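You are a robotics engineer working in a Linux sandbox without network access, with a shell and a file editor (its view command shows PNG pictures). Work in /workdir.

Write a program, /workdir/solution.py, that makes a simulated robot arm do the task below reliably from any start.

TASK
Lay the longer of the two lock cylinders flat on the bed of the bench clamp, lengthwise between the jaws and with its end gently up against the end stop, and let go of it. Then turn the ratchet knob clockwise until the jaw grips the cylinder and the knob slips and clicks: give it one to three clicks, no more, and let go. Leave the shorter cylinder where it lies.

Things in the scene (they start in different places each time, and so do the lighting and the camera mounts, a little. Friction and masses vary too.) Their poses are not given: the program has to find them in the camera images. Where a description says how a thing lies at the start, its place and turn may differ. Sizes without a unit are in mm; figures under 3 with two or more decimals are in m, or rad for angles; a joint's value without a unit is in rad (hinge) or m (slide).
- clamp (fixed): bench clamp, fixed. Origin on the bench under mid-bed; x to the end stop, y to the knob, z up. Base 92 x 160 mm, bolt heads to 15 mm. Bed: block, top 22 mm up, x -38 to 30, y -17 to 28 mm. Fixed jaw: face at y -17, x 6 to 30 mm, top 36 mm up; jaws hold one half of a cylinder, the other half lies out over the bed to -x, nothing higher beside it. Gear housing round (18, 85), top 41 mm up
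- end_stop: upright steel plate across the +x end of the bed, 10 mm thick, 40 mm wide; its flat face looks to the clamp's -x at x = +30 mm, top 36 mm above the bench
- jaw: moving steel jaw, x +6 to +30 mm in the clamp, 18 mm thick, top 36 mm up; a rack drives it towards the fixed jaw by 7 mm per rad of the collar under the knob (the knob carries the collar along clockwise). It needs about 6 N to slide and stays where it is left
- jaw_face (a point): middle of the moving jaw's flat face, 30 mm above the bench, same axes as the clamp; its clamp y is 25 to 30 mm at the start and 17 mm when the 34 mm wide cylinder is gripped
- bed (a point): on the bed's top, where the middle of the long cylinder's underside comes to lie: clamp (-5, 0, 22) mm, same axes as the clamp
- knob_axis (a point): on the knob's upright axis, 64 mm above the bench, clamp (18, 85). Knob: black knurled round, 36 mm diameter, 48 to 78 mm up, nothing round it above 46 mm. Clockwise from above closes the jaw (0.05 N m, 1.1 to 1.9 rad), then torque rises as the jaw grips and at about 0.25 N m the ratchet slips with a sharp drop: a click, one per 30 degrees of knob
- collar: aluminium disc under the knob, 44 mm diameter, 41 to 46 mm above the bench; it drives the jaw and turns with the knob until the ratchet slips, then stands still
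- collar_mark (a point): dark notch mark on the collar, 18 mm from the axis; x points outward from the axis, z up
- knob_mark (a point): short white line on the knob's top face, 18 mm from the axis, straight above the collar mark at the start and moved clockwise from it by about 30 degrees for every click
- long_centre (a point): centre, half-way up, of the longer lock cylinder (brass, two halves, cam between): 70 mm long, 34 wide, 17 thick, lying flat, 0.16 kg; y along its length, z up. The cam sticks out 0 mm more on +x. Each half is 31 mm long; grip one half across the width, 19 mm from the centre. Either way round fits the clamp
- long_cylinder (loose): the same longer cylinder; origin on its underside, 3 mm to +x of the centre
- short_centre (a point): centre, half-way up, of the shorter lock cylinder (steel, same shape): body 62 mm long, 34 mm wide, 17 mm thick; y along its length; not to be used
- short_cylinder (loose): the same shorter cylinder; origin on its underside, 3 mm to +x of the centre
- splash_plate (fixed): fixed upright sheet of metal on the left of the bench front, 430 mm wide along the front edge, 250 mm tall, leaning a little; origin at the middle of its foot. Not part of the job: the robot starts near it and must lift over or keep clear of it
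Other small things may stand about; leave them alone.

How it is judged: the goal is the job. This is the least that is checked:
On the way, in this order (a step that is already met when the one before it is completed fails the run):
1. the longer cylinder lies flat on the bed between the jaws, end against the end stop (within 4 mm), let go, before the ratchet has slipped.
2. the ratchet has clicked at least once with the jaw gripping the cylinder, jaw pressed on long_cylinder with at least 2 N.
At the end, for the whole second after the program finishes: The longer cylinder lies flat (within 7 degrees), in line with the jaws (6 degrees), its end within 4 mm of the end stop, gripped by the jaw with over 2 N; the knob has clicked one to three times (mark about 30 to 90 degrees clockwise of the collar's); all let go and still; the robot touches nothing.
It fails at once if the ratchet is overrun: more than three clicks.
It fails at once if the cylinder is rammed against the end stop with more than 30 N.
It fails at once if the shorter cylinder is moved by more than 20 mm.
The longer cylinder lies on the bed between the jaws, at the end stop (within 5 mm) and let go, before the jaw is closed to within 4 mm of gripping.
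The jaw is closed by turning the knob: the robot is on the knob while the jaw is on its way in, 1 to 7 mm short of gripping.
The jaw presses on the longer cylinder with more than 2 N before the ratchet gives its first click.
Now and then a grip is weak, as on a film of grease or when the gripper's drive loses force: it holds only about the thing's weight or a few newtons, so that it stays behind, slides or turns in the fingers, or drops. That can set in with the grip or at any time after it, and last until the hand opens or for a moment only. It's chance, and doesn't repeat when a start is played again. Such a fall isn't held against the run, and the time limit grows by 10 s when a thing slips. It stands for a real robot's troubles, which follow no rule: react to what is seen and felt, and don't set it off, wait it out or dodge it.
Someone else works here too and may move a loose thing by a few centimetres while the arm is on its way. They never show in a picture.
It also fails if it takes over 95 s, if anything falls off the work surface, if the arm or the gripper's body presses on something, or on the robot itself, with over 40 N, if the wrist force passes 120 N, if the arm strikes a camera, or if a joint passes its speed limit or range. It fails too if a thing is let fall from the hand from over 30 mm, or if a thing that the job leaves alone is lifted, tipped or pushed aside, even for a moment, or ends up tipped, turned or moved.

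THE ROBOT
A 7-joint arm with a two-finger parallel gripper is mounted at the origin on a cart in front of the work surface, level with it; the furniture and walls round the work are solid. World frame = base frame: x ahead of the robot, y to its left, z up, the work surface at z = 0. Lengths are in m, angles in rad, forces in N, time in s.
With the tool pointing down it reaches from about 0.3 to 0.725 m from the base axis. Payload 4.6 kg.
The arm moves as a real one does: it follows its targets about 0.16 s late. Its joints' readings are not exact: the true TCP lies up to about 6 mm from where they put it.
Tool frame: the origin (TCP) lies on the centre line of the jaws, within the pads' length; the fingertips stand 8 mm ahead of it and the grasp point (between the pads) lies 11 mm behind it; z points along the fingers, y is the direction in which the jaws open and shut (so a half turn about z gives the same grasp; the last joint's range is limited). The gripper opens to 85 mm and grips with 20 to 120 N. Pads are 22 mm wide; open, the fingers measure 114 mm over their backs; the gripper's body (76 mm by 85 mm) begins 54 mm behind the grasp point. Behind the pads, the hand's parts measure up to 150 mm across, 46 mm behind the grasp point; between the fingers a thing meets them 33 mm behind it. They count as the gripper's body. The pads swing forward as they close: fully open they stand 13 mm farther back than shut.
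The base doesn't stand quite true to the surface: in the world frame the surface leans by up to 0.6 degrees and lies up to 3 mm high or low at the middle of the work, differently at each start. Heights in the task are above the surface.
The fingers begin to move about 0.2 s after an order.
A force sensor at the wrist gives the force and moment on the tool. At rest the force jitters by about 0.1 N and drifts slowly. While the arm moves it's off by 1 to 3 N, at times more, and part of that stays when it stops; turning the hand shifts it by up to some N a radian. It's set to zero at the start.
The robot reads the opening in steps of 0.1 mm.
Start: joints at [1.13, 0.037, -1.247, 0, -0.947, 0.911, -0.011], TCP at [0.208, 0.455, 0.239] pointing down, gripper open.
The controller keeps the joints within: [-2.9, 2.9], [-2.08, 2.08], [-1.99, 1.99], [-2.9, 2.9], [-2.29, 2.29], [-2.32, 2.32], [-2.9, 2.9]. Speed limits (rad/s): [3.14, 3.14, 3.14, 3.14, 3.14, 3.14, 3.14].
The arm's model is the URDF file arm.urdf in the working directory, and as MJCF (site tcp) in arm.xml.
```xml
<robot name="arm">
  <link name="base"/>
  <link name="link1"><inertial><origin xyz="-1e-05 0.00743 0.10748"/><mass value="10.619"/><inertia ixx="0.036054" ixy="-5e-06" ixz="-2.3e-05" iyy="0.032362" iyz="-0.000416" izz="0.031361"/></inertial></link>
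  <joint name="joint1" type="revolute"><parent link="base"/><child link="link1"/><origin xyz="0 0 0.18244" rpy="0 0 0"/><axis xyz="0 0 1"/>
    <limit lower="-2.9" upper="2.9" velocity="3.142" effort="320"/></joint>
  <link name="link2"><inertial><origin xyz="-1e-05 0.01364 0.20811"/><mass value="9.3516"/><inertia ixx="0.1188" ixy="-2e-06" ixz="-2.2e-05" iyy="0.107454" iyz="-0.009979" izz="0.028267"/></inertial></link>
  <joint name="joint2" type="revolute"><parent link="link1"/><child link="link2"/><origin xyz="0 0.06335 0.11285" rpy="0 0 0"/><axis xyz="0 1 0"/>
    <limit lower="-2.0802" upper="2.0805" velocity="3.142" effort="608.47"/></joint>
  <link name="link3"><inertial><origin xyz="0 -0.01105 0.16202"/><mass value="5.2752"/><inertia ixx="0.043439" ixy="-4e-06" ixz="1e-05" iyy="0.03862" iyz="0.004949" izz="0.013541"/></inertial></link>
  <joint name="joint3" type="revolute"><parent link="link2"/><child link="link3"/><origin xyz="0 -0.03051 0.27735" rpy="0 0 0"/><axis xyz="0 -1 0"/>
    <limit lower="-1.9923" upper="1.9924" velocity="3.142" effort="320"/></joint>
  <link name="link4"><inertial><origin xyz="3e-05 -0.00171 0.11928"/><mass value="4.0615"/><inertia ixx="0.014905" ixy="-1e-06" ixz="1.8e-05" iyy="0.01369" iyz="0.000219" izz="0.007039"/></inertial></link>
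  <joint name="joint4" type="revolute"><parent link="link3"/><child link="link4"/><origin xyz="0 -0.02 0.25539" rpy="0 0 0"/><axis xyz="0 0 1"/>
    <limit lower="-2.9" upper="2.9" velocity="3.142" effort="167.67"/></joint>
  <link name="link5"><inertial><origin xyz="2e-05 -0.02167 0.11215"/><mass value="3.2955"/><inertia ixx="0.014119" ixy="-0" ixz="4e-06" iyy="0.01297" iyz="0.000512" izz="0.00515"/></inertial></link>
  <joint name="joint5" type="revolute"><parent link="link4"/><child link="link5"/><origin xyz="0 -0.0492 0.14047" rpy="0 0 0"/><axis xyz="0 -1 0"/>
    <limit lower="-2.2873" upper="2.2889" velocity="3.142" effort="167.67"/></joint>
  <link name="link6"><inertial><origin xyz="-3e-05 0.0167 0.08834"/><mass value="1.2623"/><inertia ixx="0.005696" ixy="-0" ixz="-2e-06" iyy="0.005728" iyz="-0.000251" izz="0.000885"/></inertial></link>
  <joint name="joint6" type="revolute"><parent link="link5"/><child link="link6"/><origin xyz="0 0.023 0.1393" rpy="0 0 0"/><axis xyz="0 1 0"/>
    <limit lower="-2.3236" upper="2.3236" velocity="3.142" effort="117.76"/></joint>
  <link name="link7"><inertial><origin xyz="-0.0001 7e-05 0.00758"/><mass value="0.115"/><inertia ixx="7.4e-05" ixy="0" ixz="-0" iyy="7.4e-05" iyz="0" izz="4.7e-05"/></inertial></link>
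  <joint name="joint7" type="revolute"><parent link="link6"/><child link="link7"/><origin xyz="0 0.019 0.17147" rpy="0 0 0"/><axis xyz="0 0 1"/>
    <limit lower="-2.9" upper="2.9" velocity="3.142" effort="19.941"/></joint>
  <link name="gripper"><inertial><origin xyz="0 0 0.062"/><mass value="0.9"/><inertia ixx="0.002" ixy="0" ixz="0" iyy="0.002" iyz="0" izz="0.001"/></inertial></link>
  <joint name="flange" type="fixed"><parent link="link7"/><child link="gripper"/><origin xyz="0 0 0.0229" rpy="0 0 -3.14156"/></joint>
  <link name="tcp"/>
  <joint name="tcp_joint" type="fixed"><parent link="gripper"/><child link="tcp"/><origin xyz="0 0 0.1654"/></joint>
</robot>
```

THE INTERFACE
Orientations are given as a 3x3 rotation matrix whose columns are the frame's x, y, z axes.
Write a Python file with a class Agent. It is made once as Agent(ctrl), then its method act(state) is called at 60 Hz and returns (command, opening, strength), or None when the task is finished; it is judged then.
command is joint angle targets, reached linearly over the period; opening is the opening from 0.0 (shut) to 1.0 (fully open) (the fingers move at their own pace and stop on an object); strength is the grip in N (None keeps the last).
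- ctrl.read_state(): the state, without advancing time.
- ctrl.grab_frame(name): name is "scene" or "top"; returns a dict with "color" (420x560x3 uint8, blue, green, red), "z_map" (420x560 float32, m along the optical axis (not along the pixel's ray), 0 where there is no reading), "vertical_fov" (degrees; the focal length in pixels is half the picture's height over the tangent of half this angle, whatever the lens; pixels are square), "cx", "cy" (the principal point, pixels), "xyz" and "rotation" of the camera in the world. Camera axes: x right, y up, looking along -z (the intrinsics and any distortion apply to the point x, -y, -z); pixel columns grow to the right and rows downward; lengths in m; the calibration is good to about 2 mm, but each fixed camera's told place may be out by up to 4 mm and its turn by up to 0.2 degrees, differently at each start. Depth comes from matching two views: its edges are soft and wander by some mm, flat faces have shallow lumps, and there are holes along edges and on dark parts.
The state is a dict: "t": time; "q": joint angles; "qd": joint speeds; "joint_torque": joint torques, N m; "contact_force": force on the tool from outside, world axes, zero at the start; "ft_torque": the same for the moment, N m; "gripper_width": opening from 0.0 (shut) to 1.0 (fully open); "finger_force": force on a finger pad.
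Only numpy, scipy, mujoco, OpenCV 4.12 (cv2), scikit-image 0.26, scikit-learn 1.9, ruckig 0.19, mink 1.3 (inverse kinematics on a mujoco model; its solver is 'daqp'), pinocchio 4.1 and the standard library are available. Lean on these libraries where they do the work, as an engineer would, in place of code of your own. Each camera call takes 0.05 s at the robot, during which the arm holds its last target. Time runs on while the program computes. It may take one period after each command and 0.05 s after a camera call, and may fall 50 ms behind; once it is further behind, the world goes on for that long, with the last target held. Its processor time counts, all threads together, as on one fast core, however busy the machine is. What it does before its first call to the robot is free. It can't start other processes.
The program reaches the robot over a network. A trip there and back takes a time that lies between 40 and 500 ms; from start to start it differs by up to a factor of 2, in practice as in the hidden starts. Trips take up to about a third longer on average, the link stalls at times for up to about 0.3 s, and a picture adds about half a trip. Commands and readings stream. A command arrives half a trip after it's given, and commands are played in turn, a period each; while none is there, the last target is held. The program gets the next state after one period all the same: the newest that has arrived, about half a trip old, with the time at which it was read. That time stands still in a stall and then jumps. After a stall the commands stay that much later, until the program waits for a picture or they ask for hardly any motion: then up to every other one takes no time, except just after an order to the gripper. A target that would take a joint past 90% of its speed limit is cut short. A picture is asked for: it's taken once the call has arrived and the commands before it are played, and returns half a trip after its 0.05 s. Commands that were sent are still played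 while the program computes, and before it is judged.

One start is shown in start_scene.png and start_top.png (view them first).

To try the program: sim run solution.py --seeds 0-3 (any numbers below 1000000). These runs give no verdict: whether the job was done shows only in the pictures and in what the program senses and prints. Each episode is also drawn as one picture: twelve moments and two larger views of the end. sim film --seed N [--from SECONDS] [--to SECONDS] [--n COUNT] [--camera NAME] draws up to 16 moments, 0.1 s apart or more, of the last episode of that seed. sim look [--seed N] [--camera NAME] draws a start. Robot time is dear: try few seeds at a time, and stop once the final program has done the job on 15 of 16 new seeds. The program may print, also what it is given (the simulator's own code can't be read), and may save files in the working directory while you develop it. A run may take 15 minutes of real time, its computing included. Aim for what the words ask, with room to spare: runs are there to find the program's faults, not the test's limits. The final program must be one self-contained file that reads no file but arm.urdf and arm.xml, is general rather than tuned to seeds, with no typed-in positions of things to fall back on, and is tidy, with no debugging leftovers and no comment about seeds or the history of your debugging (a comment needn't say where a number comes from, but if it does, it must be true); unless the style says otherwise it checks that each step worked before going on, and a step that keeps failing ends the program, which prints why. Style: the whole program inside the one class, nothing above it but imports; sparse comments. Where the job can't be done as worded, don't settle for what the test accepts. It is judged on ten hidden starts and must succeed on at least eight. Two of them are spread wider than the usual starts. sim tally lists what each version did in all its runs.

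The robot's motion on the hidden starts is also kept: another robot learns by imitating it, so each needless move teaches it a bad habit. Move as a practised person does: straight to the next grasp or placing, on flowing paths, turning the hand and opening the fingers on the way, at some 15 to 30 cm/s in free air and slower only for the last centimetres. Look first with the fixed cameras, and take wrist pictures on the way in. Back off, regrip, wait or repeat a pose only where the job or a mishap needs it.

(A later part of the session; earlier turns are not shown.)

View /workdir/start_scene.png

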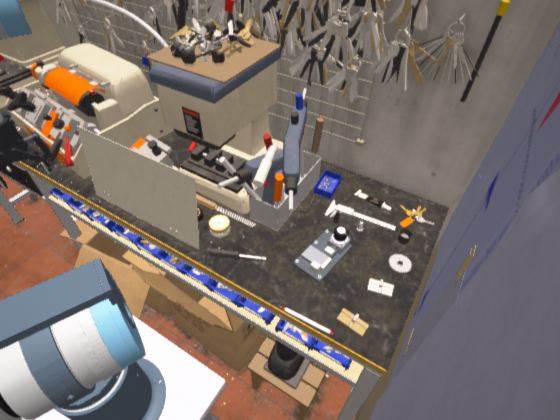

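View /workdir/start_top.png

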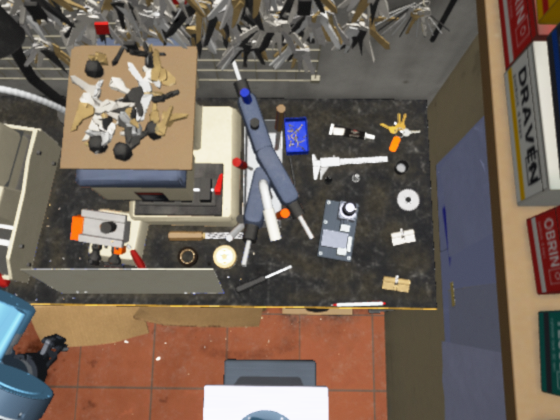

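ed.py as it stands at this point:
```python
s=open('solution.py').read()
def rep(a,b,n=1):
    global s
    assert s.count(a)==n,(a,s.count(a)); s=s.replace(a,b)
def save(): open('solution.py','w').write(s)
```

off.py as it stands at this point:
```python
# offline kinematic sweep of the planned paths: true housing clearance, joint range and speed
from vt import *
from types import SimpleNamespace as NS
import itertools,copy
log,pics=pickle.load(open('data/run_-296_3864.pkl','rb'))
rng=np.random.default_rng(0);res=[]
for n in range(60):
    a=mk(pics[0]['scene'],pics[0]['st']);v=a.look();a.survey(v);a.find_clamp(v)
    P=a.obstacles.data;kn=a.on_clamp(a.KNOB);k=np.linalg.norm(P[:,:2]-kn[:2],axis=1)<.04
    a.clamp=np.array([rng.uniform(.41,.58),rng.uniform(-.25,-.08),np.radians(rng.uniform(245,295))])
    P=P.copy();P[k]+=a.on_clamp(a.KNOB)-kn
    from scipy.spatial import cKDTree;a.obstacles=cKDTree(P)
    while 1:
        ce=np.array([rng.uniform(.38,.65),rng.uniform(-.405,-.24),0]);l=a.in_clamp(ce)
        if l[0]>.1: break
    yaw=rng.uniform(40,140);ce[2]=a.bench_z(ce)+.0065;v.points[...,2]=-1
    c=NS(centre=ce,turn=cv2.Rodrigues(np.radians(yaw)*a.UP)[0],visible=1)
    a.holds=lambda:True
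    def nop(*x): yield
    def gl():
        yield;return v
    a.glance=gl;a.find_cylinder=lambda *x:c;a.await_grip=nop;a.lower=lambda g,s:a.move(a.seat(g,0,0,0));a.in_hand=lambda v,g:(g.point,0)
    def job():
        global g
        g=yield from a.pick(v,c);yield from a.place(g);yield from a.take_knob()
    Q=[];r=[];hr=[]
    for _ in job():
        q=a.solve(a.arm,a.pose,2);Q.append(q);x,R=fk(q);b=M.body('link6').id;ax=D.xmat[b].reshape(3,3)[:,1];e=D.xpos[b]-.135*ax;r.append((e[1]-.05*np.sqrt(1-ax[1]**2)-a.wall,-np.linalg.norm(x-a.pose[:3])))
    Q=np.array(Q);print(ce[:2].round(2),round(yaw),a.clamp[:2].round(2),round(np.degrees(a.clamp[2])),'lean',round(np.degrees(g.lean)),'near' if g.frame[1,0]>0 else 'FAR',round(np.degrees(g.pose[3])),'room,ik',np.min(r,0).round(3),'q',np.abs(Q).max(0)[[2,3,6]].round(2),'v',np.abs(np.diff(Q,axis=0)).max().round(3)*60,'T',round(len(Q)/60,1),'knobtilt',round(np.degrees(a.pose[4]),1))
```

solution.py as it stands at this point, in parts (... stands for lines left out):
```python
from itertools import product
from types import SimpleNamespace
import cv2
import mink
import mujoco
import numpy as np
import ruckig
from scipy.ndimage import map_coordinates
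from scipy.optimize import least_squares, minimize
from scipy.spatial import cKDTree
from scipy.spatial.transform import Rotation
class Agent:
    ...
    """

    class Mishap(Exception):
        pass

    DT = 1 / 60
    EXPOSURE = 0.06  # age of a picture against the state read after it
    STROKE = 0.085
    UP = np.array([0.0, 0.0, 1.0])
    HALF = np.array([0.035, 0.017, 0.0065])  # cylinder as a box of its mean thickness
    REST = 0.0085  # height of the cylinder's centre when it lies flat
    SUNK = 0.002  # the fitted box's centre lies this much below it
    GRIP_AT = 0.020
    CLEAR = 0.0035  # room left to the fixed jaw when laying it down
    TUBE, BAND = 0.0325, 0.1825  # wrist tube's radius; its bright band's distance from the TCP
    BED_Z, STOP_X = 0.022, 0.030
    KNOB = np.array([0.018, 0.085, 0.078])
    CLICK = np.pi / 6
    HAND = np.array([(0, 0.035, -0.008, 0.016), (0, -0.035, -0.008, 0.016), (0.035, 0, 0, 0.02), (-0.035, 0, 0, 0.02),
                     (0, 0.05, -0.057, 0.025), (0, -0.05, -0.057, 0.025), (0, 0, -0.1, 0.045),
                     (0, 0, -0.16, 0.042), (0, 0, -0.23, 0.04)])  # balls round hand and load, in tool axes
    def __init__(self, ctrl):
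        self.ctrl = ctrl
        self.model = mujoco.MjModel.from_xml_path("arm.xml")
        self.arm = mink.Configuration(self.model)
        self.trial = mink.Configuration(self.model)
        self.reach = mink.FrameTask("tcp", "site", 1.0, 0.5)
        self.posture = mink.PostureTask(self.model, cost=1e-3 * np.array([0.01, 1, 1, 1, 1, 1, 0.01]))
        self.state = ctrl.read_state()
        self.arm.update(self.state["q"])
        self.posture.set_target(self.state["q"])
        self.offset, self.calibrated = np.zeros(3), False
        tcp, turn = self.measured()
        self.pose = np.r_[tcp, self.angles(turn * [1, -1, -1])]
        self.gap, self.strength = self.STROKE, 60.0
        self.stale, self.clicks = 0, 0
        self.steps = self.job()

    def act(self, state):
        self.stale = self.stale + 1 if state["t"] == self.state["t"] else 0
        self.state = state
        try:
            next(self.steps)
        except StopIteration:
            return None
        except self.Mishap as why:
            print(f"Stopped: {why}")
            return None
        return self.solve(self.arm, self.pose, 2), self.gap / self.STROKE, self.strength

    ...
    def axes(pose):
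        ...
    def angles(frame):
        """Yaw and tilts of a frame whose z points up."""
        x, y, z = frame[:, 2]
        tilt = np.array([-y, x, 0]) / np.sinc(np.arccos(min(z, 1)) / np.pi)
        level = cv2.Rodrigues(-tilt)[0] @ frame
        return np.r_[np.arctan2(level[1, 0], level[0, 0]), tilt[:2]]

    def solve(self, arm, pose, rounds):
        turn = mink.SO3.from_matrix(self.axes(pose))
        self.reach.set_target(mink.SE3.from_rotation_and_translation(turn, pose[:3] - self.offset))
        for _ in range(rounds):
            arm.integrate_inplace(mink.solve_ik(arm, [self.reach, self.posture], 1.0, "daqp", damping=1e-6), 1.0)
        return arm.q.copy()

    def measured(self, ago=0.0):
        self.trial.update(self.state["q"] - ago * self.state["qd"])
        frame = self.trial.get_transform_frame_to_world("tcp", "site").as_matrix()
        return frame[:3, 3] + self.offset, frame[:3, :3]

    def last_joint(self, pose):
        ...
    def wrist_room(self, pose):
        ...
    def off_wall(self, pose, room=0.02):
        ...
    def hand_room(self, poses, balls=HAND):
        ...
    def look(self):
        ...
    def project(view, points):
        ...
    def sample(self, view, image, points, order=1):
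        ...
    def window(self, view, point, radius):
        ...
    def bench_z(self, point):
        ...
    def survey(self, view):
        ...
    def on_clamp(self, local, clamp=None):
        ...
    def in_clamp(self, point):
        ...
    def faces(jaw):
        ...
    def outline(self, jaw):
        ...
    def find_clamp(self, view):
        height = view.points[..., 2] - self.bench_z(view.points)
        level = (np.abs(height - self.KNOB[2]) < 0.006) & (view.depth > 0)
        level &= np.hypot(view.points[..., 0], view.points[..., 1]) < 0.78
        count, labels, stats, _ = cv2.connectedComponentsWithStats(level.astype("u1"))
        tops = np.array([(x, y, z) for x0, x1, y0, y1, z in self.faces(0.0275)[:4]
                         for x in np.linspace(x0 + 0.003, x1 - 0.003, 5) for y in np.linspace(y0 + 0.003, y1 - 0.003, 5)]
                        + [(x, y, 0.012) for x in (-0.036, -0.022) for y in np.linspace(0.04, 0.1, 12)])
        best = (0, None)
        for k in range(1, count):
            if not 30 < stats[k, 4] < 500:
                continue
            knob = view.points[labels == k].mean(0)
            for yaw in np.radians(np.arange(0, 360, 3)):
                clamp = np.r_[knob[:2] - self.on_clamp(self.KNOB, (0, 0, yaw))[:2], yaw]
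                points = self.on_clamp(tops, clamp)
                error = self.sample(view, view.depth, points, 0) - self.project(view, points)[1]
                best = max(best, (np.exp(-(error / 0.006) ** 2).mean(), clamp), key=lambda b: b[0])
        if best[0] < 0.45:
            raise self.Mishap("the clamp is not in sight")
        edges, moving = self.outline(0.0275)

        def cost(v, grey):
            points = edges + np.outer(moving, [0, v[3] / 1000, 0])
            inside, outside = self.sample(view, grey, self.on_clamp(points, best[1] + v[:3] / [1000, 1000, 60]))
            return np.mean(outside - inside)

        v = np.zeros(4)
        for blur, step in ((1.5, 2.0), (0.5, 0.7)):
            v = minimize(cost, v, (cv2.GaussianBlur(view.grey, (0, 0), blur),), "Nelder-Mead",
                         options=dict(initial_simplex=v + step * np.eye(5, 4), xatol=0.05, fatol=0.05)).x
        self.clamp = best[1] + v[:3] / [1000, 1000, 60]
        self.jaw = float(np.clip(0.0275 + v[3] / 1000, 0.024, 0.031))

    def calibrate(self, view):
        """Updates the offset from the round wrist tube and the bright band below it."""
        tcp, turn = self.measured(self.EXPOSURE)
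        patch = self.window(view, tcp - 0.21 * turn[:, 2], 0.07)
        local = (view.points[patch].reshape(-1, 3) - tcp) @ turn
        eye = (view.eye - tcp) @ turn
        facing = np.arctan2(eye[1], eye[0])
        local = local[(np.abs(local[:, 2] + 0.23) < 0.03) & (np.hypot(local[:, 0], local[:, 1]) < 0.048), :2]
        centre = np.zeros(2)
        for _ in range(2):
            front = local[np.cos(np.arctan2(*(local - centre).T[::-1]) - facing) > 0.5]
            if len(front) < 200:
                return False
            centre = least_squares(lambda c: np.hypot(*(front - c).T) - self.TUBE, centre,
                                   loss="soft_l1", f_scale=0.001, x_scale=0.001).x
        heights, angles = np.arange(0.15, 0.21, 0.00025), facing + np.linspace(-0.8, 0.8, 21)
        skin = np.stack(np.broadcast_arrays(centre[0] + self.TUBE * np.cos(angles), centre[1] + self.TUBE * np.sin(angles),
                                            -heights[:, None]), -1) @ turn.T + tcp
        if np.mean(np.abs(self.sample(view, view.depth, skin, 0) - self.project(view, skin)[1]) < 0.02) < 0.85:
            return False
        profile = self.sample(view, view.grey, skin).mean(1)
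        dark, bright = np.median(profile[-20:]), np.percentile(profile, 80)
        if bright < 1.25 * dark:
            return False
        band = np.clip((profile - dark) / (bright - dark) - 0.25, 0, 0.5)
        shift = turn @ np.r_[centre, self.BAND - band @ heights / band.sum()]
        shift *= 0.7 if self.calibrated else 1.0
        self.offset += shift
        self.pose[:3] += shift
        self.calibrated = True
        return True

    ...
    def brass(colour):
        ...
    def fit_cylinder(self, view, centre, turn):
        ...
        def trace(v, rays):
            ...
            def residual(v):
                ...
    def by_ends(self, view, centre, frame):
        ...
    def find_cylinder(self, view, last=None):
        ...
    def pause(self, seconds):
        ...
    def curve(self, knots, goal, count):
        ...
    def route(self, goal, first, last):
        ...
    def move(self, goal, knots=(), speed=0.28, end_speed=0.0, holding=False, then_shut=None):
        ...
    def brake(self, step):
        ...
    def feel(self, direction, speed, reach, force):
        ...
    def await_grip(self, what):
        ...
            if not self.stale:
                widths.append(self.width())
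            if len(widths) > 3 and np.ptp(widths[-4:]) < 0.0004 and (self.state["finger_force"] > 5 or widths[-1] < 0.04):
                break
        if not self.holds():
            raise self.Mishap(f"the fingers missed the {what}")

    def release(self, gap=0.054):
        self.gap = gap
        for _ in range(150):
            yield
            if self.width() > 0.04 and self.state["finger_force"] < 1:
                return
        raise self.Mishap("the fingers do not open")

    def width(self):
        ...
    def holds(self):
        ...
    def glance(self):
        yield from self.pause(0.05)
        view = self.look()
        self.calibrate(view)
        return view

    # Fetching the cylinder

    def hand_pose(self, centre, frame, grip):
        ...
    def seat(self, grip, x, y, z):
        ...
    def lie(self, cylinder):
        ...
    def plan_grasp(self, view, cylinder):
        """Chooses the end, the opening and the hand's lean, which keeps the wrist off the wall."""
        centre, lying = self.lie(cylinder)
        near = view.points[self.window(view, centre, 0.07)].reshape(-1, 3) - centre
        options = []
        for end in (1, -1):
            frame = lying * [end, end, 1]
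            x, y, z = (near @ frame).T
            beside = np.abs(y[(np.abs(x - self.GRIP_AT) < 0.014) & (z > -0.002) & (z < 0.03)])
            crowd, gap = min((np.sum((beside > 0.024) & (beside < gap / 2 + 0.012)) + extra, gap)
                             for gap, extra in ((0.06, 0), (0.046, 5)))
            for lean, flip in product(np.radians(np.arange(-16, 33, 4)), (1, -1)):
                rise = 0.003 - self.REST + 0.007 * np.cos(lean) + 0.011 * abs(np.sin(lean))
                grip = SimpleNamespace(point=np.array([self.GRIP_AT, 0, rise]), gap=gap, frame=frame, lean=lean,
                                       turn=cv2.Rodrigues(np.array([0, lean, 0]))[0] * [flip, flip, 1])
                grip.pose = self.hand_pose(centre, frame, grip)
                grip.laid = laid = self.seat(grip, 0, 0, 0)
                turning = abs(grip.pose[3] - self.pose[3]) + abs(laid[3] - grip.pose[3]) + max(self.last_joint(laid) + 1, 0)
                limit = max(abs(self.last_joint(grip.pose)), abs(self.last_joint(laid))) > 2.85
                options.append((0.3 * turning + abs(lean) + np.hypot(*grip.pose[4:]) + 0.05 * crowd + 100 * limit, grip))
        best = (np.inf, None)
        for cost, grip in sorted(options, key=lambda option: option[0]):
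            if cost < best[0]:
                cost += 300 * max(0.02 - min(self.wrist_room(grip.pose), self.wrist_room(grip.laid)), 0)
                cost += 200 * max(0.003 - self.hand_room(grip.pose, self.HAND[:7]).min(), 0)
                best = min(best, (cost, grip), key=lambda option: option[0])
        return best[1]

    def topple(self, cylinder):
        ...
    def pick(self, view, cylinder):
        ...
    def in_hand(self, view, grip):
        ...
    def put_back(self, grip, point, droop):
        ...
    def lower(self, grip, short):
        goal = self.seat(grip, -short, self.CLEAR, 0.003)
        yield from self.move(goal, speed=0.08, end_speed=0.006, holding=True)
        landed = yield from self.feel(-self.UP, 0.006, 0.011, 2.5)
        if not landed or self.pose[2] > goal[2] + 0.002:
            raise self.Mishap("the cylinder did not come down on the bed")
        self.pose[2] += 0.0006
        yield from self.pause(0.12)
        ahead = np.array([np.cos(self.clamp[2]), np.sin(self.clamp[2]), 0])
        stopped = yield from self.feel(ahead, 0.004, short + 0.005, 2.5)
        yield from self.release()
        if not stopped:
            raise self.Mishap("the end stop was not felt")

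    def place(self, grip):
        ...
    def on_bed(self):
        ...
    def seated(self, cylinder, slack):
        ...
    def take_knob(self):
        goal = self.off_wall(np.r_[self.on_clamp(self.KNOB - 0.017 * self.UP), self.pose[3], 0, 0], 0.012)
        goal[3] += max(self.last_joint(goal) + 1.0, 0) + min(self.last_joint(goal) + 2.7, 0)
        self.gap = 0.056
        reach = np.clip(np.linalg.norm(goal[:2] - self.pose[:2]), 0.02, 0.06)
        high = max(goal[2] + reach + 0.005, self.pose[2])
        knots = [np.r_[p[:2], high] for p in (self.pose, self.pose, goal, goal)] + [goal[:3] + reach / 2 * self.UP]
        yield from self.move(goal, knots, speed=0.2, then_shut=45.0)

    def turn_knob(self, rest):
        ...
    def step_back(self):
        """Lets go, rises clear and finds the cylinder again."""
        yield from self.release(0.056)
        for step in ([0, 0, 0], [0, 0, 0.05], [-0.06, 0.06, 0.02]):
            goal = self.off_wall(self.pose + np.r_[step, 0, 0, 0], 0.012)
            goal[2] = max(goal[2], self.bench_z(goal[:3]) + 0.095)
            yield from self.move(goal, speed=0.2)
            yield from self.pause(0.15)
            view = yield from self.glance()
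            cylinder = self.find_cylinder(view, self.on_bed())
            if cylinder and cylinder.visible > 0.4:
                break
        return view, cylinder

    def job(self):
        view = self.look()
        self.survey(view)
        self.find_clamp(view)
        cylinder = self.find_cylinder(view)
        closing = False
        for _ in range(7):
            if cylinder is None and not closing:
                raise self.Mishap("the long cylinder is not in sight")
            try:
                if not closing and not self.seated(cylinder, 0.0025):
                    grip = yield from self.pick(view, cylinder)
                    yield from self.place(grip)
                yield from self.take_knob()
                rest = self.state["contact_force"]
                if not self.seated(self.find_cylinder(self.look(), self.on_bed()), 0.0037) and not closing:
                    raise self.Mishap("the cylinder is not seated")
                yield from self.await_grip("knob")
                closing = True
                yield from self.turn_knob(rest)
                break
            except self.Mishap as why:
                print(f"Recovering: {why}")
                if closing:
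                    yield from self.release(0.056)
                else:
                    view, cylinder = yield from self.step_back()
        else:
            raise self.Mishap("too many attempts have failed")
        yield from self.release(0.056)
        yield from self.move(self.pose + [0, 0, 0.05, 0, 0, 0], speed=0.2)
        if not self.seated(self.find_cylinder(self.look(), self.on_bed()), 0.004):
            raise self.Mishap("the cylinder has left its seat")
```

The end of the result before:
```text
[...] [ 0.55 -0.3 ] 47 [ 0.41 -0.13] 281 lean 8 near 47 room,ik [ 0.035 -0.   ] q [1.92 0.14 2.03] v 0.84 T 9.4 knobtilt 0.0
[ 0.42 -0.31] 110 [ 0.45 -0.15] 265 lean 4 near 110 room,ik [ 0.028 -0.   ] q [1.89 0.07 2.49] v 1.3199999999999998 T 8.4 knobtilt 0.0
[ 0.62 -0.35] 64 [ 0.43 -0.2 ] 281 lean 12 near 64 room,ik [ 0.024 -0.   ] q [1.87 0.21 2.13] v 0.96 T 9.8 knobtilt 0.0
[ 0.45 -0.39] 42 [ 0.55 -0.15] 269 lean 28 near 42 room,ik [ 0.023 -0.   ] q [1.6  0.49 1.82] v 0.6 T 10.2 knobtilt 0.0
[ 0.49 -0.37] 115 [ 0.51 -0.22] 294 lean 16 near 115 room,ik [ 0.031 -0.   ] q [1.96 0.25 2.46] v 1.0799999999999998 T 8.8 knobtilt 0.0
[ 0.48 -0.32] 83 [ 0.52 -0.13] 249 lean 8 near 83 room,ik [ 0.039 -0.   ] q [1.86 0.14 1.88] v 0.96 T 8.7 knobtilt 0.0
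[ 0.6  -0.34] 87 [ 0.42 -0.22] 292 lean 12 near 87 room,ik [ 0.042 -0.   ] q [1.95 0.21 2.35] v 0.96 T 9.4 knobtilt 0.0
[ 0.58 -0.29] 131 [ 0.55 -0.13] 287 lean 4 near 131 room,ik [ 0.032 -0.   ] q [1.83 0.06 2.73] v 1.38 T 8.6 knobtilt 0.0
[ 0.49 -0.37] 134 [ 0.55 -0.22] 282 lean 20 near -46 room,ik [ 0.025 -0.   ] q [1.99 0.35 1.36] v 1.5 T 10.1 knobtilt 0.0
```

```bash
cd /workdir; python - <<'E'
from ed import *
rep("[0.01, 1, 1, 1, 1, 1, 0.01]))\n","[0.01, 1, 1.5, 1, 1, 1, 0.01]))\n        self.limits = [mink.ConfigurationLimit(self.model, min_distance_from_limits=0.04)]\n")
rep('''    def solve(self, arm, pose, rounds):
        turn = mink.SO3.from_matrix(self.axes(pose))
        self.reach.set_target(mink.SE3.from_rotation_and_translation(turn, pose[:3] - self.offset))
        for _ in range(rounds):
            arm.integrate_inplace(mink.solve_ik(arm, [self.reach, self.posture], 1.0, "daqp", damping=1e-6), 1.0)
        return arm.q.copy()
''','''    def joint_targets(self):
        turn = mink.SO3.from_matrix(self.axes(self.pose))
        self.reach.set_target(mink.SE3.from_rotation_and_translation(turn, self.pose[:3] - self.offset))
        for _ in range(2):
            step = mink.solve_ik(self.arm, [self.reach, self.posture], 1.0, "daqp", damping=1e-6, limits=self.limits)
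            self.arm.integrate_inplace(step, 1.0)
        return self.arm.q.copy()
''')
rep("self.solve(self.arm, self.pose, 2)","self.joint_targets()")
rep("self.trial","self.sensed",3)
rep("0.3 * turning + abs(lean) +","0.3 * turning + 4 * lean ** 2 +")
rep("def release(self, gap=0.054):\n        self.gap = gap","def release(self):\n        self.gap = self.AJAR")
rep("self.release(0.056)","self.release()",3)
rep("        self.gap = 0.056\n","        self.gap = self.AJAR\n")
rep("    STROKE = 0.085\n","    STROKE, AJAR = 0.085, 0.056\n")
rep('''        view = self.look()
        self.survey(view)
        self.find_clamp(view)
        cylinder = self.find_cylinder(view)
        closing = False
''','''        for _ in range(3):
            view = self.look()
            self.survey(view)
            cylinder = self.find_clamp(view) and self.find_cylinder(view)
            if cylinder:
                break
        else:
            raise self.Mishap("the clamp or the long cylinder is not in sight")
        closing = False
''')
rep('''            raise self.Mishap("the clamp is not in sight")
''','''            return False
''')
rep('''0.024, 0.031))
''','''0.024, 0.031))
        return True
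''')
save()
h=open('hook.txt').read().replace("super().find_clamp(v);s.say('clamp',s.clamp*[1e3,1e3,57.3],'jaw',round(s.jaw*1e3,1))","r=super().find_clamp(v);s.say('clamp',s.clamp*[1e3,1e3,57.3],'jaw',round(s.jaw*1e3,1));return r");open('hook.txt','w').write(h)
E
sed -i 's/a.solve(a.arm,a.pose,2)/a.joint_targets()/' off.py; python off.py | awk '$0~/ 1[23][0-9] \[/'; cat solution.py
```

```text
[ 0.38 -0.27] 131 [ 0.52 -0.2 ] 247 lean 12 near 131 room,ik [ 0.034 -0.   ] q [1.95 0.21 2.83] v 1.74 T 8.7 knobtilt 0.0
[ 0.41 -0.3 ] 133 [ 0.44 -0.09] 263 lean -12 FAR -47 room,ik [ 0.02 -0.  ] q [1.87 0.2  1.86] v 1.38 T 10.0 knobtilt 0.0
[ 0.61 -0.24] 136 [ 0.57 -0.09] 246 lean 0 near 136 room,ik [ 0.059 -0.   ] q [1.57 0.   2.74] v 1.7999999999999998 T 8.7 knobtilt 0.0
[ 0.53 -0.33] 133 [ 0.55 -0.09] 258 lean 12 near 133 room,ik [ 0.028 -0.   ] q [1.86 0.2  2.82] v 1.5 T 9.2 knobtilt 0.0
[ 0.63 -0.4 ] 122 [ 0.55 -0.23] 265 lean 24 near 122 room,ik [ 0.031 -0.   ] q [1.66 0.43 2.46] v 1.14 T 10.1 knobtilt 0.0
[ 0.46 -0.36] 126 [ 0.47 -0.18] 269 lean 16 near 126 room,ik [ 0.028 -0.   ] q [1.93 0.28 2.75] v 1.44 T 9.2 knobtilt 0.0
[ 0.43 -0.34] 131 [ 0.56 -0.21] 252 lean 12 near -49 room,ik [ 0.027 -0.   ] q [1.95 0.21 1.74] v 1.68 T 10.2 knobtilt 0.0
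[ 0.65 -0.37] 136 [ 0.44 -0.11] 269 lean 24 near 136 room,ik [ 0.029 -0.   ] q [1.74 0.41 2.77] v 1.14 T 10.4 knobtilt 0.0
[ 0.54 -0.3 ] 131 [ 0.55 -0.17] 286 lean 4 near 131 room,ik [ 0.026 -0.   ] q [1.81 0.06 2.77] v 1.44 T 8.4 knobtilt 0.0
[ 0.49 -0.24] 137 [ 0.55 -0.08] 287 lean 0 near 137 room,ik [ 0.059 -0.   ] q [1.78 0.   2.86] v 1.5599999999999998 T 8.3 knobtilt 0.0
[ 0.54 -0.38] 133 [ 0.49 -0.18] 266 lean 24 near -47 room,ik [ 0.027 -0.   ] q [1.91 0.42 1.79] v 1.38 T 10.7 knobtilt 0.0
[ 0.58 -0.29] 131 [ 0.55 -0.13] 287 lean 4 near 131 room,ik [ 0.032 -0.   ] q [1.77 0.06 2.73] v 1.38 T 8.6 knobtilt 0.0
[ 0.49 -0.37] 134 [ 0.55 -0.22] 282 lean 20 near -46 room,ik [ 0.025 -0.   ] q [1.95 0.35 1.36] v 1.5 T 10.1 knobtilt 0.0
from itertools import product
from types import SimpleNamespace

import cv2
import mink
import mujoco
import numpy as np
import ruckig
from scipy.ndimage import map_coordinates
from scipy.optimize import least_squares, minimize
from scipy.spatial import cKDTree
from scipy.spatial.transform import Rotation


class Agent:
    """Lays the brass cylinder in the clamp and ratchets the jaw onto it.

    A pose is (x, y, z, yaw, tilt about world x, tilt about world y) of the TCP as the
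    scene camera sees it; self.offset is how far that is from the arm's own readings.
    """

    class Mishap(Exception):
        pass

    DT = 1 / 60
    EXPOSURE = 0.06  # age of a picture against the state read after it
    STROKE, AJAR = 0.085, 0.056
    UP = np.array([0.0, 0.0, 1.0])
    HALF = np.array([0.035, 0.017, 0.0065])  # cylinder as a box of its mean thickness
    REST = 0.0085  # height of the cylinder's centre when it lies flat
    SUNK = 0.002  # the fitted box's centre lies this much below it
    GRIP_AT = 0.020
    CLEAR = 0.0035  # room left to the fixed jaw when laying it down
    TUBE, BAND = 0.0325, 0.1825  # wrist tube's radius; its bright band's distance from the TCP
    BED_Z, STOP_X = 0.022, 0.030
    KNOB = np.array([0.018, 0.085, 0.078])
    CLICK = np.pi / 6
    HAND = np.array([(0, 0.035, -0.008, 0.016), (0, -0.035, -0.008, 0.016), (0.035, 0, 0, 0.02), (-0.035, 0, 0, 0.02),
                     (0, 0.05, -0.057, 0.025), (0, -0.05, -0.057, 0.025), (0, 0, -0.1, 0.045),
                     (0, 0, -0.16, 0.042), (0, 0, -0.23, 0.04)])  # balls round hand and load, in tool axes

    def __init__(self, ctrl):
        self.ctrl = ctrl
        self.model = mujoco.MjModel.from_xml_path("arm.xml")
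        self.arm = mink.Configuration(self.model)
        self.sensed = mink.Configuration(self.model)
        self.reach = mink.FrameTask("tcp", "site", 1.0, 0.5)
        self.posture = mink.PostureTask(self.model, cost=1e-3 * np.array([0.01, 1, 1.5, 1, 1, 1, 0.01]))
        self.limits = [mink.ConfigurationLimit(self.model, min_distance_from_limits=0.04)]
        self.state = ctrl.read_state()
        self.arm.update(self.state["q"])
        self.posture.set_target(self.state["q"])
        self.offset, self.calibrated = np.zeros(3), False
        tcp, turn = self.measured()
        self.pose = np.r_[tcp, self.angles(turn * [1, -1, -1])]
        self.gap, self.strength = self.STROKE, 60.0
        self.stale, self.clicks = 0, 0
        self.steps = self.job()

    def act(self, state):
        self.stale = self.stale + 1 if state["t"] == self.state["t"] else 0
        self.state = state
        try:
            next(self.steps)
        except StopIteration:
            return None
        except self.Mishap as why:
            print(f"Stopped: {why}")
            return None
        return self.joint_targets(), self.gap / self.STROKE, self.strength

    # Kinematics

    @staticmethod
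    def axes(pose):
        tilt = Rotation.from_rotvec(pose[..., [4, 5, 3]] * [1, 1, 0])
        return (tilt * Rotation.from_rotvec(pose[..., [4, 5, 3]] * [0, 0, 1])).as_matrix() * [1, -1, -1]

    @staticmethod
    def angles(frame):
        """Yaw and tilts of a frame whose z points up."""
        x, y, z = frame[:, 2]
        tilt = np.array([-y, x, 0]) / np.sinc(np.arccos(min(z, 1)) / np.pi)
        level = cv2.Rodrigues(-tilt)[0] @ frame
        return np.r_[np.arctan2(level[1, 0], level[0, 0]), tilt[:2]]

    def joint_targets(self):
        turn = mink.SO3.from_matrix(self.axes(self.pose))
        self.reach.set_target(mink.SE3.from_rotation_and_translation(turn, self.pose[:3] - self.offset))
        for _ in range(2):
            step = mink.solve_ik(self.arm, [self.reach, self.posture], 1.0, "daqp", damping=1e-6, limits=self.limits)
            self.arm.integrate_inplace(step, 1.0)
        return self.arm.q.copy()

    def measured(self, ago=0.0):
        self.sensed.update(self.state["q"] - ago * self.state["qd"])
        frame = self.sensed.get_transform_frame_to_world("tcp", "site").as_matrix()
        return frame[:3, 3] + self.offset, frame[:3, :3]

    def last_joint(self, pose):
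        return np.arctan2(pose[1] - 0.36 * pose[4], pose[0] + 0.36 * pose[5]) - pose[3]

    def wrist_room(self, pose):
        """Distance from the wall to the sixth joint's housing, which sticks out to the arm's right."""
        up = -self.axes(pose)[..., 2]
        centre = pose[..., :3] + 0.36 * up
        side = np.cross(centre * [1, 1, 0], up)
        side = side[..., 1] / np.linalg.norm(side, axis=-1)
        return centre[..., 1] + 0.155 * side - 0.05 * np.sqrt(1 - side ** 2) - self.wall

    def off_wall(self, pose, room=0.02):
        """The same pose, or poses, leaning away from the wall as far as the wrist needs."""
        pose = pose.copy()
        for _ in range(2):
            pose[..., 4] -= np.maximum(room - self.wrist_room(pose), 0) / 0.4
        return pose

    def hand_room(self, poses, balls=HAND):
        centres = poses[..., None, :3] + balls[:, :3] @ np.swapaxes(self.axes(poses), -1, -2)
        distance = np.minimum(self.obstacles.query(centres, distance_upper_bound=0.08)[0], centres[..., 1] - self.wall)
        return np.minimum(distance - balls[:, 3], 0.03)

    # Vision

    def look(self):
        frame = self.ctrl.grab_frame("scene")
        self.state = self.ctrl.read_state()
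        depth = frame["z_map"]
        focal = depth.shape[0] / 2 / np.tan(np.radians(frame["vertical_fov"]) / 2)
        view = SimpleNamespace(eye=frame["xyz"], turn=frame["rotation"] * [1, -1, -1], focal=focal,
                               middle=np.array([frame["cx"], frame["cy"]]), depth=depth)
        if not hasattr(self, "rays"):
            pixels = np.stack(np.meshgrid(np.arange(depth.shape[1]), np.arange(depth.shape[0])), -1)
            self.rays = (np.dstack([(pixels - view.middle) / focal, np.ones(depth.shape)]) @ view.turn.T).astype("f4")
        view.points = self.rays * depth[..., None] + view.eye.astype("f4")
        view.colour = frame["color"].astype("f4")
        view.grey = cv2.cvtColor(view.colour, cv2.COLOR_BGR2GRAY)
        return view

    @staticmethod
    def project(view, points):
        local = (points - view.eye) @ view.turn
        return view.middle + view.focal * local[..., :2] / local[..., 2:], local[..., 2]

    def sample(self, view, image, points, order=1):
        pixels = self.project(view, points)[0]
        return map_coordinates(image, [pixels[..., 1], pixels[..., 0]], order=order, mode="nearest")

    def window(self, view, point, radius):
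        pixel, depth = self.project(view, point)
        half = radius * view.focal / depth
        return tuple(slice(max(int(c - half), 0), max(int(c + half) + 2, 1)) for c in pixel[::-1])

    def bench_z(self, point):
        return point[..., :2] @ self.bench[:2] + self.bench[2]

    def survey(self, view):
        smooth = cv2.morphologyEx(view.depth, cv2.MORPH_GRADIENT, np.ones((3, 3))) < 0.05
        points = view.points[smooth & (view.depth > 0)]
        radius = np.hypot(points[:, 0], points[:, 1])
        flat = points[(np.abs(points[:, 2]) < 0.015) & (radius > 0.35) & (radius < 0.75)][::3]
        rows, keep = np.c_[flat[:, :2], np.ones(len(flat))], slice(None)
        for band in (0.006, 0.004, 0.003, 0.003, 0.003):
            self.bench = np.linalg.lstsq(rows[keep], flat[keep, 2], rcond=None)[0]
            keep = np.abs(rows @ self.bench - flat[:, 2]) < band
        points = points[(points[:, 2] > 0.05) & (points[:, 2] < 0.55) & (radius > 0.3) & (radius < 0.9)]
        points = points[np.linalg.norm(points[:, :2] - self.pose[:2], axis=1) > 0.17]
        cells = np.round(points / 0.008).astype(int) @ [1, 1000, 1000000]
        points = points[np.unique(cells, return_index=True)[1]]
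        self.obstacles = cKDTree(points)
        right = points[(points[:, 2] > 0.3) & (points[:, 1] < -0.25) & (points[:, 0] < 0.7), 1]
        self.wall = np.percentile(right, 90) if len(right) > 100 else -np.inf

    def on_clamp(self, local, clamp=None):
        x, y, yaw = self.clamp if clamp is None else clamp
        c, s = np.cos(yaw), np.sin(yaw)
        points = np.asarray(local) @ [[c, s, 0], [-s, c, 0], [0, 0, 1]] + [x, y, 0]
        points[..., 2] += self.bench_z(points)
        return points

    def in_clamp(self, point):
        x, y, yaw = self.clamp
        c, s = np.cos(yaw), np.sin(yaw)
        return (point - [x, y, self.bench_z(point)]) @ [[c, -s, 0], [s, c, 0], [0, 0, 1]]

    @staticmethod
    def faces(jaw):
        """Top faces (x0, x1, y0, y1, z) of bed, fixed jaw, end stop, moving jaw and base."""
        return [(-0.038, 0.030, -0.017, 0.028, 0.022), (0.006, 0.030, -0.035, -0.017, 0.036),
                (0.030, 0.040, -0.024, 0.016, 0.036), (0.006, 0.030, jaw, jaw + 0.018, 0.036),
                (-0.044, 0.048, -0.048, 0.112, 0.012)]

    def outline(self, jaw):
        """Points just inside and just outside the clamp's bright edges, and which are the moving jaw's."""
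        points, normals, moving = [], [], []
        for k, (x0, x1, y0, y1, z) in enumerate(self.faces(jaw)):
            corners = np.array([(x0, y0, z), (x1, y0, z), (x1, y1, z), (x0, y1, z), (x0, y0, z)])
            for a, b in zip(corners, corners[1:]):
                length = np.linalg.norm(b - a)
                for t in np.linspace(0.002, length - 0.002, int(length / 0.003)):
                    point = a + (b - a) * t / length
                    if (k == 0 and point[0] > 0) or (k == 4 and point[1] > 0.08):
                        continue
                    points.append(point)
                    normals.append(np.cross(b - a, self.UP) / length)
                    moving.append(k == 3)
        for angle in np.arange(24) * np.pi / 12:
            normals.append([np.cos(angle), np.sin(angle), 0])
            points.append(self.KNOB + 0.012 * np.array(normals[-1]))
            moving.append(False)
        return np.array(points) + 0.0015 * np.array(normals) * [[[-1]], [[1]]], np.array(moving)

    def find_clamp(self, view):
        height = view.points[..., 2] - self.bench_z(view.points)
        level = (np.abs(height - self.KNOB[2]) < 0.006) & (view.depth > 0)
        level &= np.hypot(view.points[..., 0], view.points[..., 1]) < 0.78
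        count, labels, stats, _ = cv2.connectedComponentsWithStats(level.astype("u1"))
        tops = np.array([(x, y, z) for x0, x1, y0, y1, z in self.faces(0.0275)[:4]
                         for x in np.linspace(x0 + 0.003, x1 - 0.003, 5) for y in np.linspace(y0 + 0.003, y1 - 0.003, 5)]
                        + [(x, y, 0.012) for x in (-0.036, -0.022) for y in np.linspace(0.04, 0.1, 12)])
        best = (0, None)
        for k in range(1, count):
            if not 30 < stats[k, 4] < 500:
                continue
            knob = view.points[labels == k].mean(0)
            for yaw in np.radians(np.arange(0, 360, 3)):
                clamp = np.r_[knob[:2] - self.on_clamp(self.KNOB, (0, 0, yaw))[:2], yaw]
                points = self.on_clamp(tops, clamp)
                error = self.sample(view, view.depth, points, 0) - self.project(view, points)[1]
                best = max(best, (np.exp(-(error / 0.006) ** 2).mean(), clamp), key=lambda b: b[0])
        if best[0] < 0.45:
            return False
        edges, moving = self.outline(0.0275)

        def cost(v, grey):
            points = edges + np.outer(moving, [0, v[3] / 1000, 0])
            inside, outside = self.sample(view, grey, self.on_clamp(points, best[1] + v[:3] / [1000, 1000, 60]))
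            return np.mean(outside - inside)

        v = np.zeros(4)
        for blur, step in ((1.5, 2.0), (0.5, 0.7)):
            v = minimize(cost, v, (cv2.GaussianBlur(view.grey, (0, 0), blur),), "Nelder-Mead",
                         options=dict(initial_simplex=v + step * np.eye(5, 4), xatol=0.05, fatol=0.05)).x
        self.clamp = best[1] + v[:3] / [1000, 1000, 60]
        self.jaw = float(np.clip(0.0275 + v[3] / 1000, 0.024, 0.031))
        return True

    def calibrate(self, view):
        """Updates the offset from the round wrist tube and the bright band below it."""
        tcp, turn = self.measured(self.EXPOSURE)
        patch = self.window(view, tcp - 0.21 * turn[:, 2], 0.07)
        local = (view.points[patch].reshape(-1, 3) - tcp) @ turn
        eye = (view.eye - tcp) @ turn
        facing = np.arctan2(eye[1], eye[0])
        local = local[(np.abs(local[:, 2] + 0.23) < 0.03) & (np.hypot(local[:, 0], local[:, 1]) < 0.048), :2]
        centre = np.zeros(2)
        for _ in range(2):
            front = local[np.cos(np.arctan2(*(local - centre).T[::-1]) - facing) > 0.5]
            if len(front) < 200:
                return False
            centre = least_squares(lambda c: np.hypot(*(front - c).T) - self.TUBE, centre,
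                                   loss="soft_l1", f_scale=0.001, x_scale=0.001).x
        heights, angles = np.arange(0.15, 0.21, 0.00025), facing + np.linspace(-0.8, 0.8, 21)
        skin = np.stack(np.broadcast_arrays(centre[0] + self.TUBE * np.cos(angles), centre[1] + self.TUBE * np.sin(angles),
                                            -heights[:, None]), -1) @ turn.T + tcp
        if np.mean(np.abs(self.sample(view, view.depth, skin, 0) - self.project(view, skin)[1]) < 0.02) < 0.85:
            return False
        profile = self.sample(view, view.grey, skin).mean(1)
< truncated lines 282-460 >
            yield
            if not self.stale:
                widths.append(self.width())
            if len(widths) > 3 and np.ptp(widths[-4:]) < 0.0004 and (self.state["finger_force"] > 5 or widths[-1] < 0.04):
                break
        if not self.holds():
            raise self.Mishap(f"the fingers missed the {what}")

    def release(self):
        self.gap = self.AJAR
        for _ in range(150):
            yield
            if self.width() > 0.04 and self.state["finger_force"] < 1:
                return
        raise self.Mishap("the fingers do not open")

    def width(self):
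        return self.state["gripper_width"] * self.STROKE

    def holds(self):
        return 0.028 < self.width() < 0.039

    def glance(self):
        yield from self.pause(0.05)
        view = self.look()
        self.calibrate(view)
        return view

    # Fetching the cylinder

    def hand_pose(self, centre, frame, grip):
        """The pose that has the cylinder at this centre and frame, whose x points to the held end."""
        pose = np.r_[centre + frame @ grip.point, self.angles(frame @ grip.turn)]
        pose[3] += 2 * np.pi * np.round(self.last_joint(pose) / (2 * np.pi))
        return pose

    def seat(self, grip, x, y, z):
        frame = cv2.Rodrigues((self.clamp[2] + np.pi) * self.UP)[0]
        centre = self.on_clamp([self.STOP_X - self.HALF[0] + x, y, self.BED_Z + self.REST + z])
        return self.hand_pose(centre, frame, grip)

    def lie(self, cylinder):
        """Centre and frame of a resting cylinder; the fitted box leans a little, as one edge is thinner."""
        yaw, pitch, roll = Rotation.from_matrix(cylinder.turn).as_euler("ZYX")
        pitch *= abs(pitch) > 0.09
        roll *= abs(roll) > 0.55
        centre = cylinder.centre + self.SUNK * self.UP
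        floor = self.bench_z(centre) + self.REST
        if not pitch and not roll and centre[2] < floor + 0.005:
            centre[2] = floor
        return centre, Rotation.from_euler("ZYX", [yaw, pitch, roll]).as_matrix()

    def plan_grasp(self, view, cylinder):
        """Chooses the end, the opening and the hand's lean, which keeps the wrist off the wall."""
        centre, lying = self.lie(cylinder)
        near = view.points[self.window(view, centre, 0.07)].reshape(-1, 3) - centre
        options = []
        for end in (1, -1):
            frame = lying * [end, end, 1]
            x, y, z = (near @ frame).T
            beside = np.abs(y[(np.abs(x - self.GRIP_AT) < 0.014) & (z > -0.002) & (z < 0.03)])
            crowd, gap = min((np.sum((beside > 0.024) & (beside < gap / 2 + 0.012)) + extra, gap)
                             for gap, extra in ((0.06, 0), (0.046, 5)))
            for lean, flip in product(np.radians(np.arange(-16, 33, 4)), (1, -1)):
                rise = 0.003 - self.REST + 0.007 * np.cos(lean) + 0.011 * abs(np.sin(lean))
                grip = SimpleNamespace(point=np.array([self.GRIP_AT, 0, rise]), gap=gap, frame=frame, lean=lean,
                                       turn=cv2.Rodrigues(np.array([0, lean, 0]))[0] * [flip, flip, 1])
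                grip.pose = self.hand_pose(centre, frame, grip)
                grip.laid = laid = self.seat(grip, 0, 0, 0)
                turning = abs(grip.pose[3] - self.pose[3]) + abs(laid[3] - grip.pose[3]) + max(self.last_joint(laid) + 1, 0)
                limit = max(abs(self.last_joint(grip.pose)), abs(self.last_joint(laid))) > 2.85
                options.append((0.3 * turning + 4 * lean ** 2 + np.hypot(*grip.pose[4:]) + 0.05 * crowd + 100 * limit, grip))
        best = (np.inf, None)
        for cost, grip in sorted(options, key=lambda option: option[0]):
            if cost < best[0]:
                cost += 300 * max(0.02 - min(self.wrist_room(grip.pose), self.wrist_room(grip.laid)), 0)
                cost += 200 * max(0.003 - self.hand_room(grip.pose, self.HAND[:7]).min(), 0)
                best = min(best, (cost, grip), key=lambda option: option[0])
        return best[1]

    def topple(self, cylinder):
        """Pushes over a cylinder that has fallen onto an edge or an end, toward the open bench."""
        push = cylinder.turn[:, 2] * [1, 1, 0] / np.linalg.norm(cylinder.turn[:2, 2])
        push *= np.sign(push @ (self.on_clamp([0.13, 0, 0]) - cylinder.centre))
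        top = cylinder.centre[2] + np.abs(cylinder.turn[2]) @ self.HALF
        start = self.off_wall(np.r_[cylinder.centre[:2] - 0.032 * push[:2], top - 0.002, self.pose[3], 0, 0])
        self.gap = 0.001
        clear = max(self.pose[2], top + 0.05)
        yield from self.move(start, [np.r_[p[:2], clear] for p in (self.pose, start, start)], speed=0.16)
        yield from self.move(self.off_wall(start + np.r_[0.045 * push, 0, 0, 0]), speed=0.06)

    def pick(self, view, cylinder):
        for looks in range(4):
            if abs(cylinder.turn[2, 2]) < 0.45:
                yield from self.topple(cylinder)
                raise self.Mishap("the cylinder was not lying flat")
            grip = self.plan_grasp(view, cylinder)
            self.gap = grip.gap
            close = np.linalg.norm(grip.pose[:2] - self.pose[:2]) < 0.1 and abs(grip.pose[3] - self.pose[3]) < 0.7
            if looks == 3 or (close and (looks or cylinder.visible > 0.8)):
                break
            above = self.off_wall(grip.pose + np.r_[0.04 * grip.frame[:2, 0], 0.07, 0, 0, 0])
            while above[2] < grip.pose[2] + 0.11 and self.hand_room(above, self.HAND[:6]).min() < 0.012:
                above[2] += 0.01
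            quarter = (above[:3] - self.pose[:3]) / 4
            yield from self.move(above, self.route(above, quarter * [1, 1, 0.3], -quarter))
            view = yield from self.glance()
            cylinder = self.find_cylinder(view, cylinder)
            if cylinder is None:
                raise self.Mishap("the long cylinder is not in sight")
        height = max(self.pose[2] - grip.pose[2], 0.05)
        yield from self.move(grip.pose, [grip.pose[:3] + k * height * self.UP for k in (0.9, 0.6)],
                             speed=0.16, then_shut=45.0)
        yield from self.await_grip("cylinder")
        return grip

    # Seating it

    def in_hand(self, view, grip):
        tcp, turn = self.measured(self.EXPOSURE)
        frame = turn * [1, -1, -1] @ grip.turn.T
        held = self.find_cylinder(view, SimpleNamespace(centre=tcp - frame @ grip.point - self.SUNK * self.UP, turn=frame))
        if not self.holds():
            raise self.Mishap("the cylinder slipped out of the fingers")
        if held is None or np.linalg.norm(held.centre - tcp) > 0.05:
            return np.array([0, 0, self.GRIP_AT]), np.pi / 2  # hanging down, hidden by the near finger
        back = held.turn[:, 0] * np.sign(held.turn[:, 0] @ (frame[:, 0] + self.UP / 2))
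        droop = np.arctan2(back[2], back @ frame[:, 0])
        return (tcp - held.centre - self.SUNK * self.UP) @ frame, droop

    def put_back(self, grip, point, droop):
        """Lays a cylinder that hangs askew down where it was taken, low end first."""
        tilt = max(min(droop, 0.55 - grip.lean), 0)
        swing = cv2.Rodrigues(np.array([0, tilt, 0]))[0]
        back, angle = grip.frame[:, 0], abs(droop - tilt)
        end = self.hand_pose(grip.pose[:3], grip.frame @ swing, SimpleNamespace(point=np.zeros(3), turn=grip.turn))
        end = self.off_wall(end)
        end[2] += max((swing @ point)[2], 0.004) - grip.point[2] + 0.002
        length = np.linalg.norm(point) + self.HALF[0]
        raised = length * ((np.cos(angle) - 1) * back + np.sin(angle) * self.UP) + 0.004 * self.UP
        start = self.off_wall(end + np.r_[raised, 0, 0, 0])
        clear = max(self.pose[2], self.bench_z(self.pose[:3]) + 0.12)
        yield from self.move(start, [np.r_[p[:2], clear] for p in (self.pose, self.pose, start, start)],
                             speed=0.2, holding=True)
        self.strength = 20.0
        yield from self.move(end, [end[:3] + length * np.tan(angle / 2) * self.UP], speed=0.05)
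        yield from self.pause(0.15)

    def lower(self, grip, short):
        goal = self.seat(grip, -short, self.CLEAR, 0.003)
        yield from self.move(goal, speed=0.08, end_speed=0.006, holding=True)
        landed = yield from self.feel(-self.UP, 0.006, 0.011, 2.5)
        if not landed or self.pose[2] > goal[2] + 0.002:
            raise self.Mishap("the cylinder did not come down on the bed")
        self.pose[2] += 0.0006
        yield from self.pause(0.12)
        ahead = np.array([np.cos(self.clamp[2]), np.sin(self.clamp[2]), 0])
        stopped = yield from self.feel(ahead, 0.004, short + 0.005, 2.5)
        yield from self.release()
        if not stopped:
            raise self.Mishap("the end stop was not felt")

    def place(self, grip):
        point, droop = grip.point, 0.0
        for short in (0.003, 0.006):
            try:
                above = self.seat(grip, -0.004, self.CLEAR, 0.036)
                lift = np.clip(np.linalg.norm(above[:2] - self.pose[:2]), 0.03, 0.075)
                yield from self.move(above, self.route(above, lift * self.UP, (lift - 0.04) / 2 * self.UP), holding=True)
                point, droop = self.in_hand((yield from self.glance()), grip)
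                shift = point - grip.point
                if abs(droop) > 0.21 or not -0.009 < shift[0] < 0.012 or abs(shift[2]) > 0.007:
                    break
                grip.point = grip.point + shift * [1, 0, abs(shift[2]) > 0.003]
                return (yield from self.lower(grip, short))
            except self.Mishap as why:
                if self.gap or not self.holds():
                    raise
                print(f"Recovering: {why}")
        yield from self.put_back(grip, point, droop)
        raise self.Mishap("the cylinder did not sit right in the fingers")

    def on_bed(self):
        centre = self.on_clamp([self.STOP_X - self.HALF[0], 0.002, self.BED_Z + self.REST - self.SUNK])
        return SimpleNamespace(centre=centre, turn=cv2.Rodrigues(self.clamp[2] * self.UP)[0])

    def seated(self, cylinder, slack):
        if cylinder is None:
            return False
        bed = self.on_bed()
        x, y, z = (cylinder.centre - bed.centre) @ bed.turn
        skew, pitch = np.abs(cylinder.turn[:, 0] @ bed.turn[:, 1:])
        return -slack < x < 0.004 and abs(y) < 0.01 and abs(z) < 0.004 and skew < 0.22 and pitch < 0.11

    # Tightening

    def take_knob(self):
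        goal = self.off_wall(np.r_[self.on_clamp(self.KNOB - 0.017 * self.UP), self.pose[3], 0, 0], 0.012)
        goal[3] += max(self.last_joint(goal) + 1.0, 0) + min(self.last_joint(goal) + 2.7, 0)
        self.gap = self.AJAR
        reach = np.clip(np.linalg.norm(goal[:2] - self.pose[:2]), 0.02, 0.06)
        high = max(goal[2] + reach + 0.005, self.pose[2])
        knots = [np.r_[p[:2], high] for p in (self.pose, self.pose, goal, goal)] + [goal[:3] + reach / 2 * self.UP]
        yield from self.move(goal, knots, speed=0.2, then_shut=45.0)

    def turn_knob(self, rest):
        """Counts clicks as teeth of the torque and stops in the notch after the second."""
        free = (self.jaw - 0.017) / 0.007
        start = self.state["q"][6]
        stop, turned, rate = free + 0.85, 0.0, 0.0
        trace, peak, waited = [], None, 0
        while waited < (8 if self.clicks >= 2 else 30):
            left = min(stop, 2.8 - start) - turned
            wanted = min(1.2 if turned < free - 0.2 and not self.clicks else 0.75, np.sqrt(8 * max(left, 0)))
            rate = min(wanted, rate + 0.07) if self.stale < 4 else 0.0
            waited = waited + (not self.stale) if left < 0.005 else 0
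            turned += rate * self.DT
            self.pose[3] -= rate * self.DT
            push = (self.state["contact_force"] - rest) * (self.stale < 4)
            self.pose[:3] += self.DT * (push - np.clip(push, -3, 3)) * [2.2e-4, 2.2e-4, 1e-4]
            yield
            if self.stale:
                continue
            trace.append((self.state["q"][6] - start, self.state["ft_torque"][2]))
            angle, torque = np.mean(trace[-4:], axis=0)
            if peak is None:
                recent = [t for a, t in trace if a > angle - 0.35]
                if torque > np.percentile(recent, 15) + 0.11:
                    peak = (torque, angle)
            elif torque > peak[0]:
                peak = (torque, angle)
            elif torque < peak[0] - 0.075:
                self.clicks += 1
                stop = peak[1] + 0.38 + self.CLICK * max(2 - self.clicks, 0)
                trace, peak = trace[-4:], None
        if self.clicks < 2:
            raise self.Mishap("the knob slipped in the fingers")

    # The job

    def step_back(self):
        """Lets go, rises clear and finds the cylinder again."""
        yield from self.release()
        for step in ([0, 0, 0], [0, 0, 0.05], [-0.06, 0.06, 0.02]):
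            goal = self.off_wall(self.pose + np.r_[step, 0, 0, 0], 0.012)
            goal[2] = max(goal[2], self.bench_z(goal[:3]) + 0.095)
            yield from self.move(goal, speed=0.2)
            yield from self.pause(0.15)
            view = yield from self.glance()
            cylinder = self.find_cylinder(view, self.on_bed())
            if cylinder and cylinder.visible > 0.4:
                break
        return view, cylinder

    def job(self):
        for _ in range(3):
            view = self.look()
            self.survey(view)
            cylinder = self.find_clamp(view) and self.find_cylinder(view)
            if cylinder:
                break
        else:
            raise self.Mishap("the clamp or the long cylinder is not in sight")
        closing = False
        for _ in range(7):
            if cylinder is None and not closing:
                raise self.Mishap("the long cylinder is not in sight")
            try:
                if not closing and not self.seated(cylinder, 0.0025):
                    grip = yield from self.pick(view, cylinder)
                    yield from self.place(grip)
                yield from self.take_knob()
                rest = self.state["contact_force"]
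                if not self.seated(self.find_cylinder(self.look(), self.on_bed()), 0.0037) and not closing:
                    raise self.Mishap("the cylinder is not seated")
                yield from self.await_grip("knob")
                closing = True
                yield from self.turn_knob(rest)
                break
            except self.Mishap as why:
                print(f"Recovering: {why}")
                if closing:
                    yield from self.release()
                else:
                    view, cylinder = yield from self.step_back()
        else:
            raise self.Mishap("too many attempts have failed")
        yield from self.release()
        yield from self.move(self.pose + [0, 0, 0.05, 0, 0, 0], speed=0.2)
        if not self.seated(self.find_cylinder(self.look(), self.on_bed()), 0.004):
            raise self.Mishap("the cylinder has left its seat")
```

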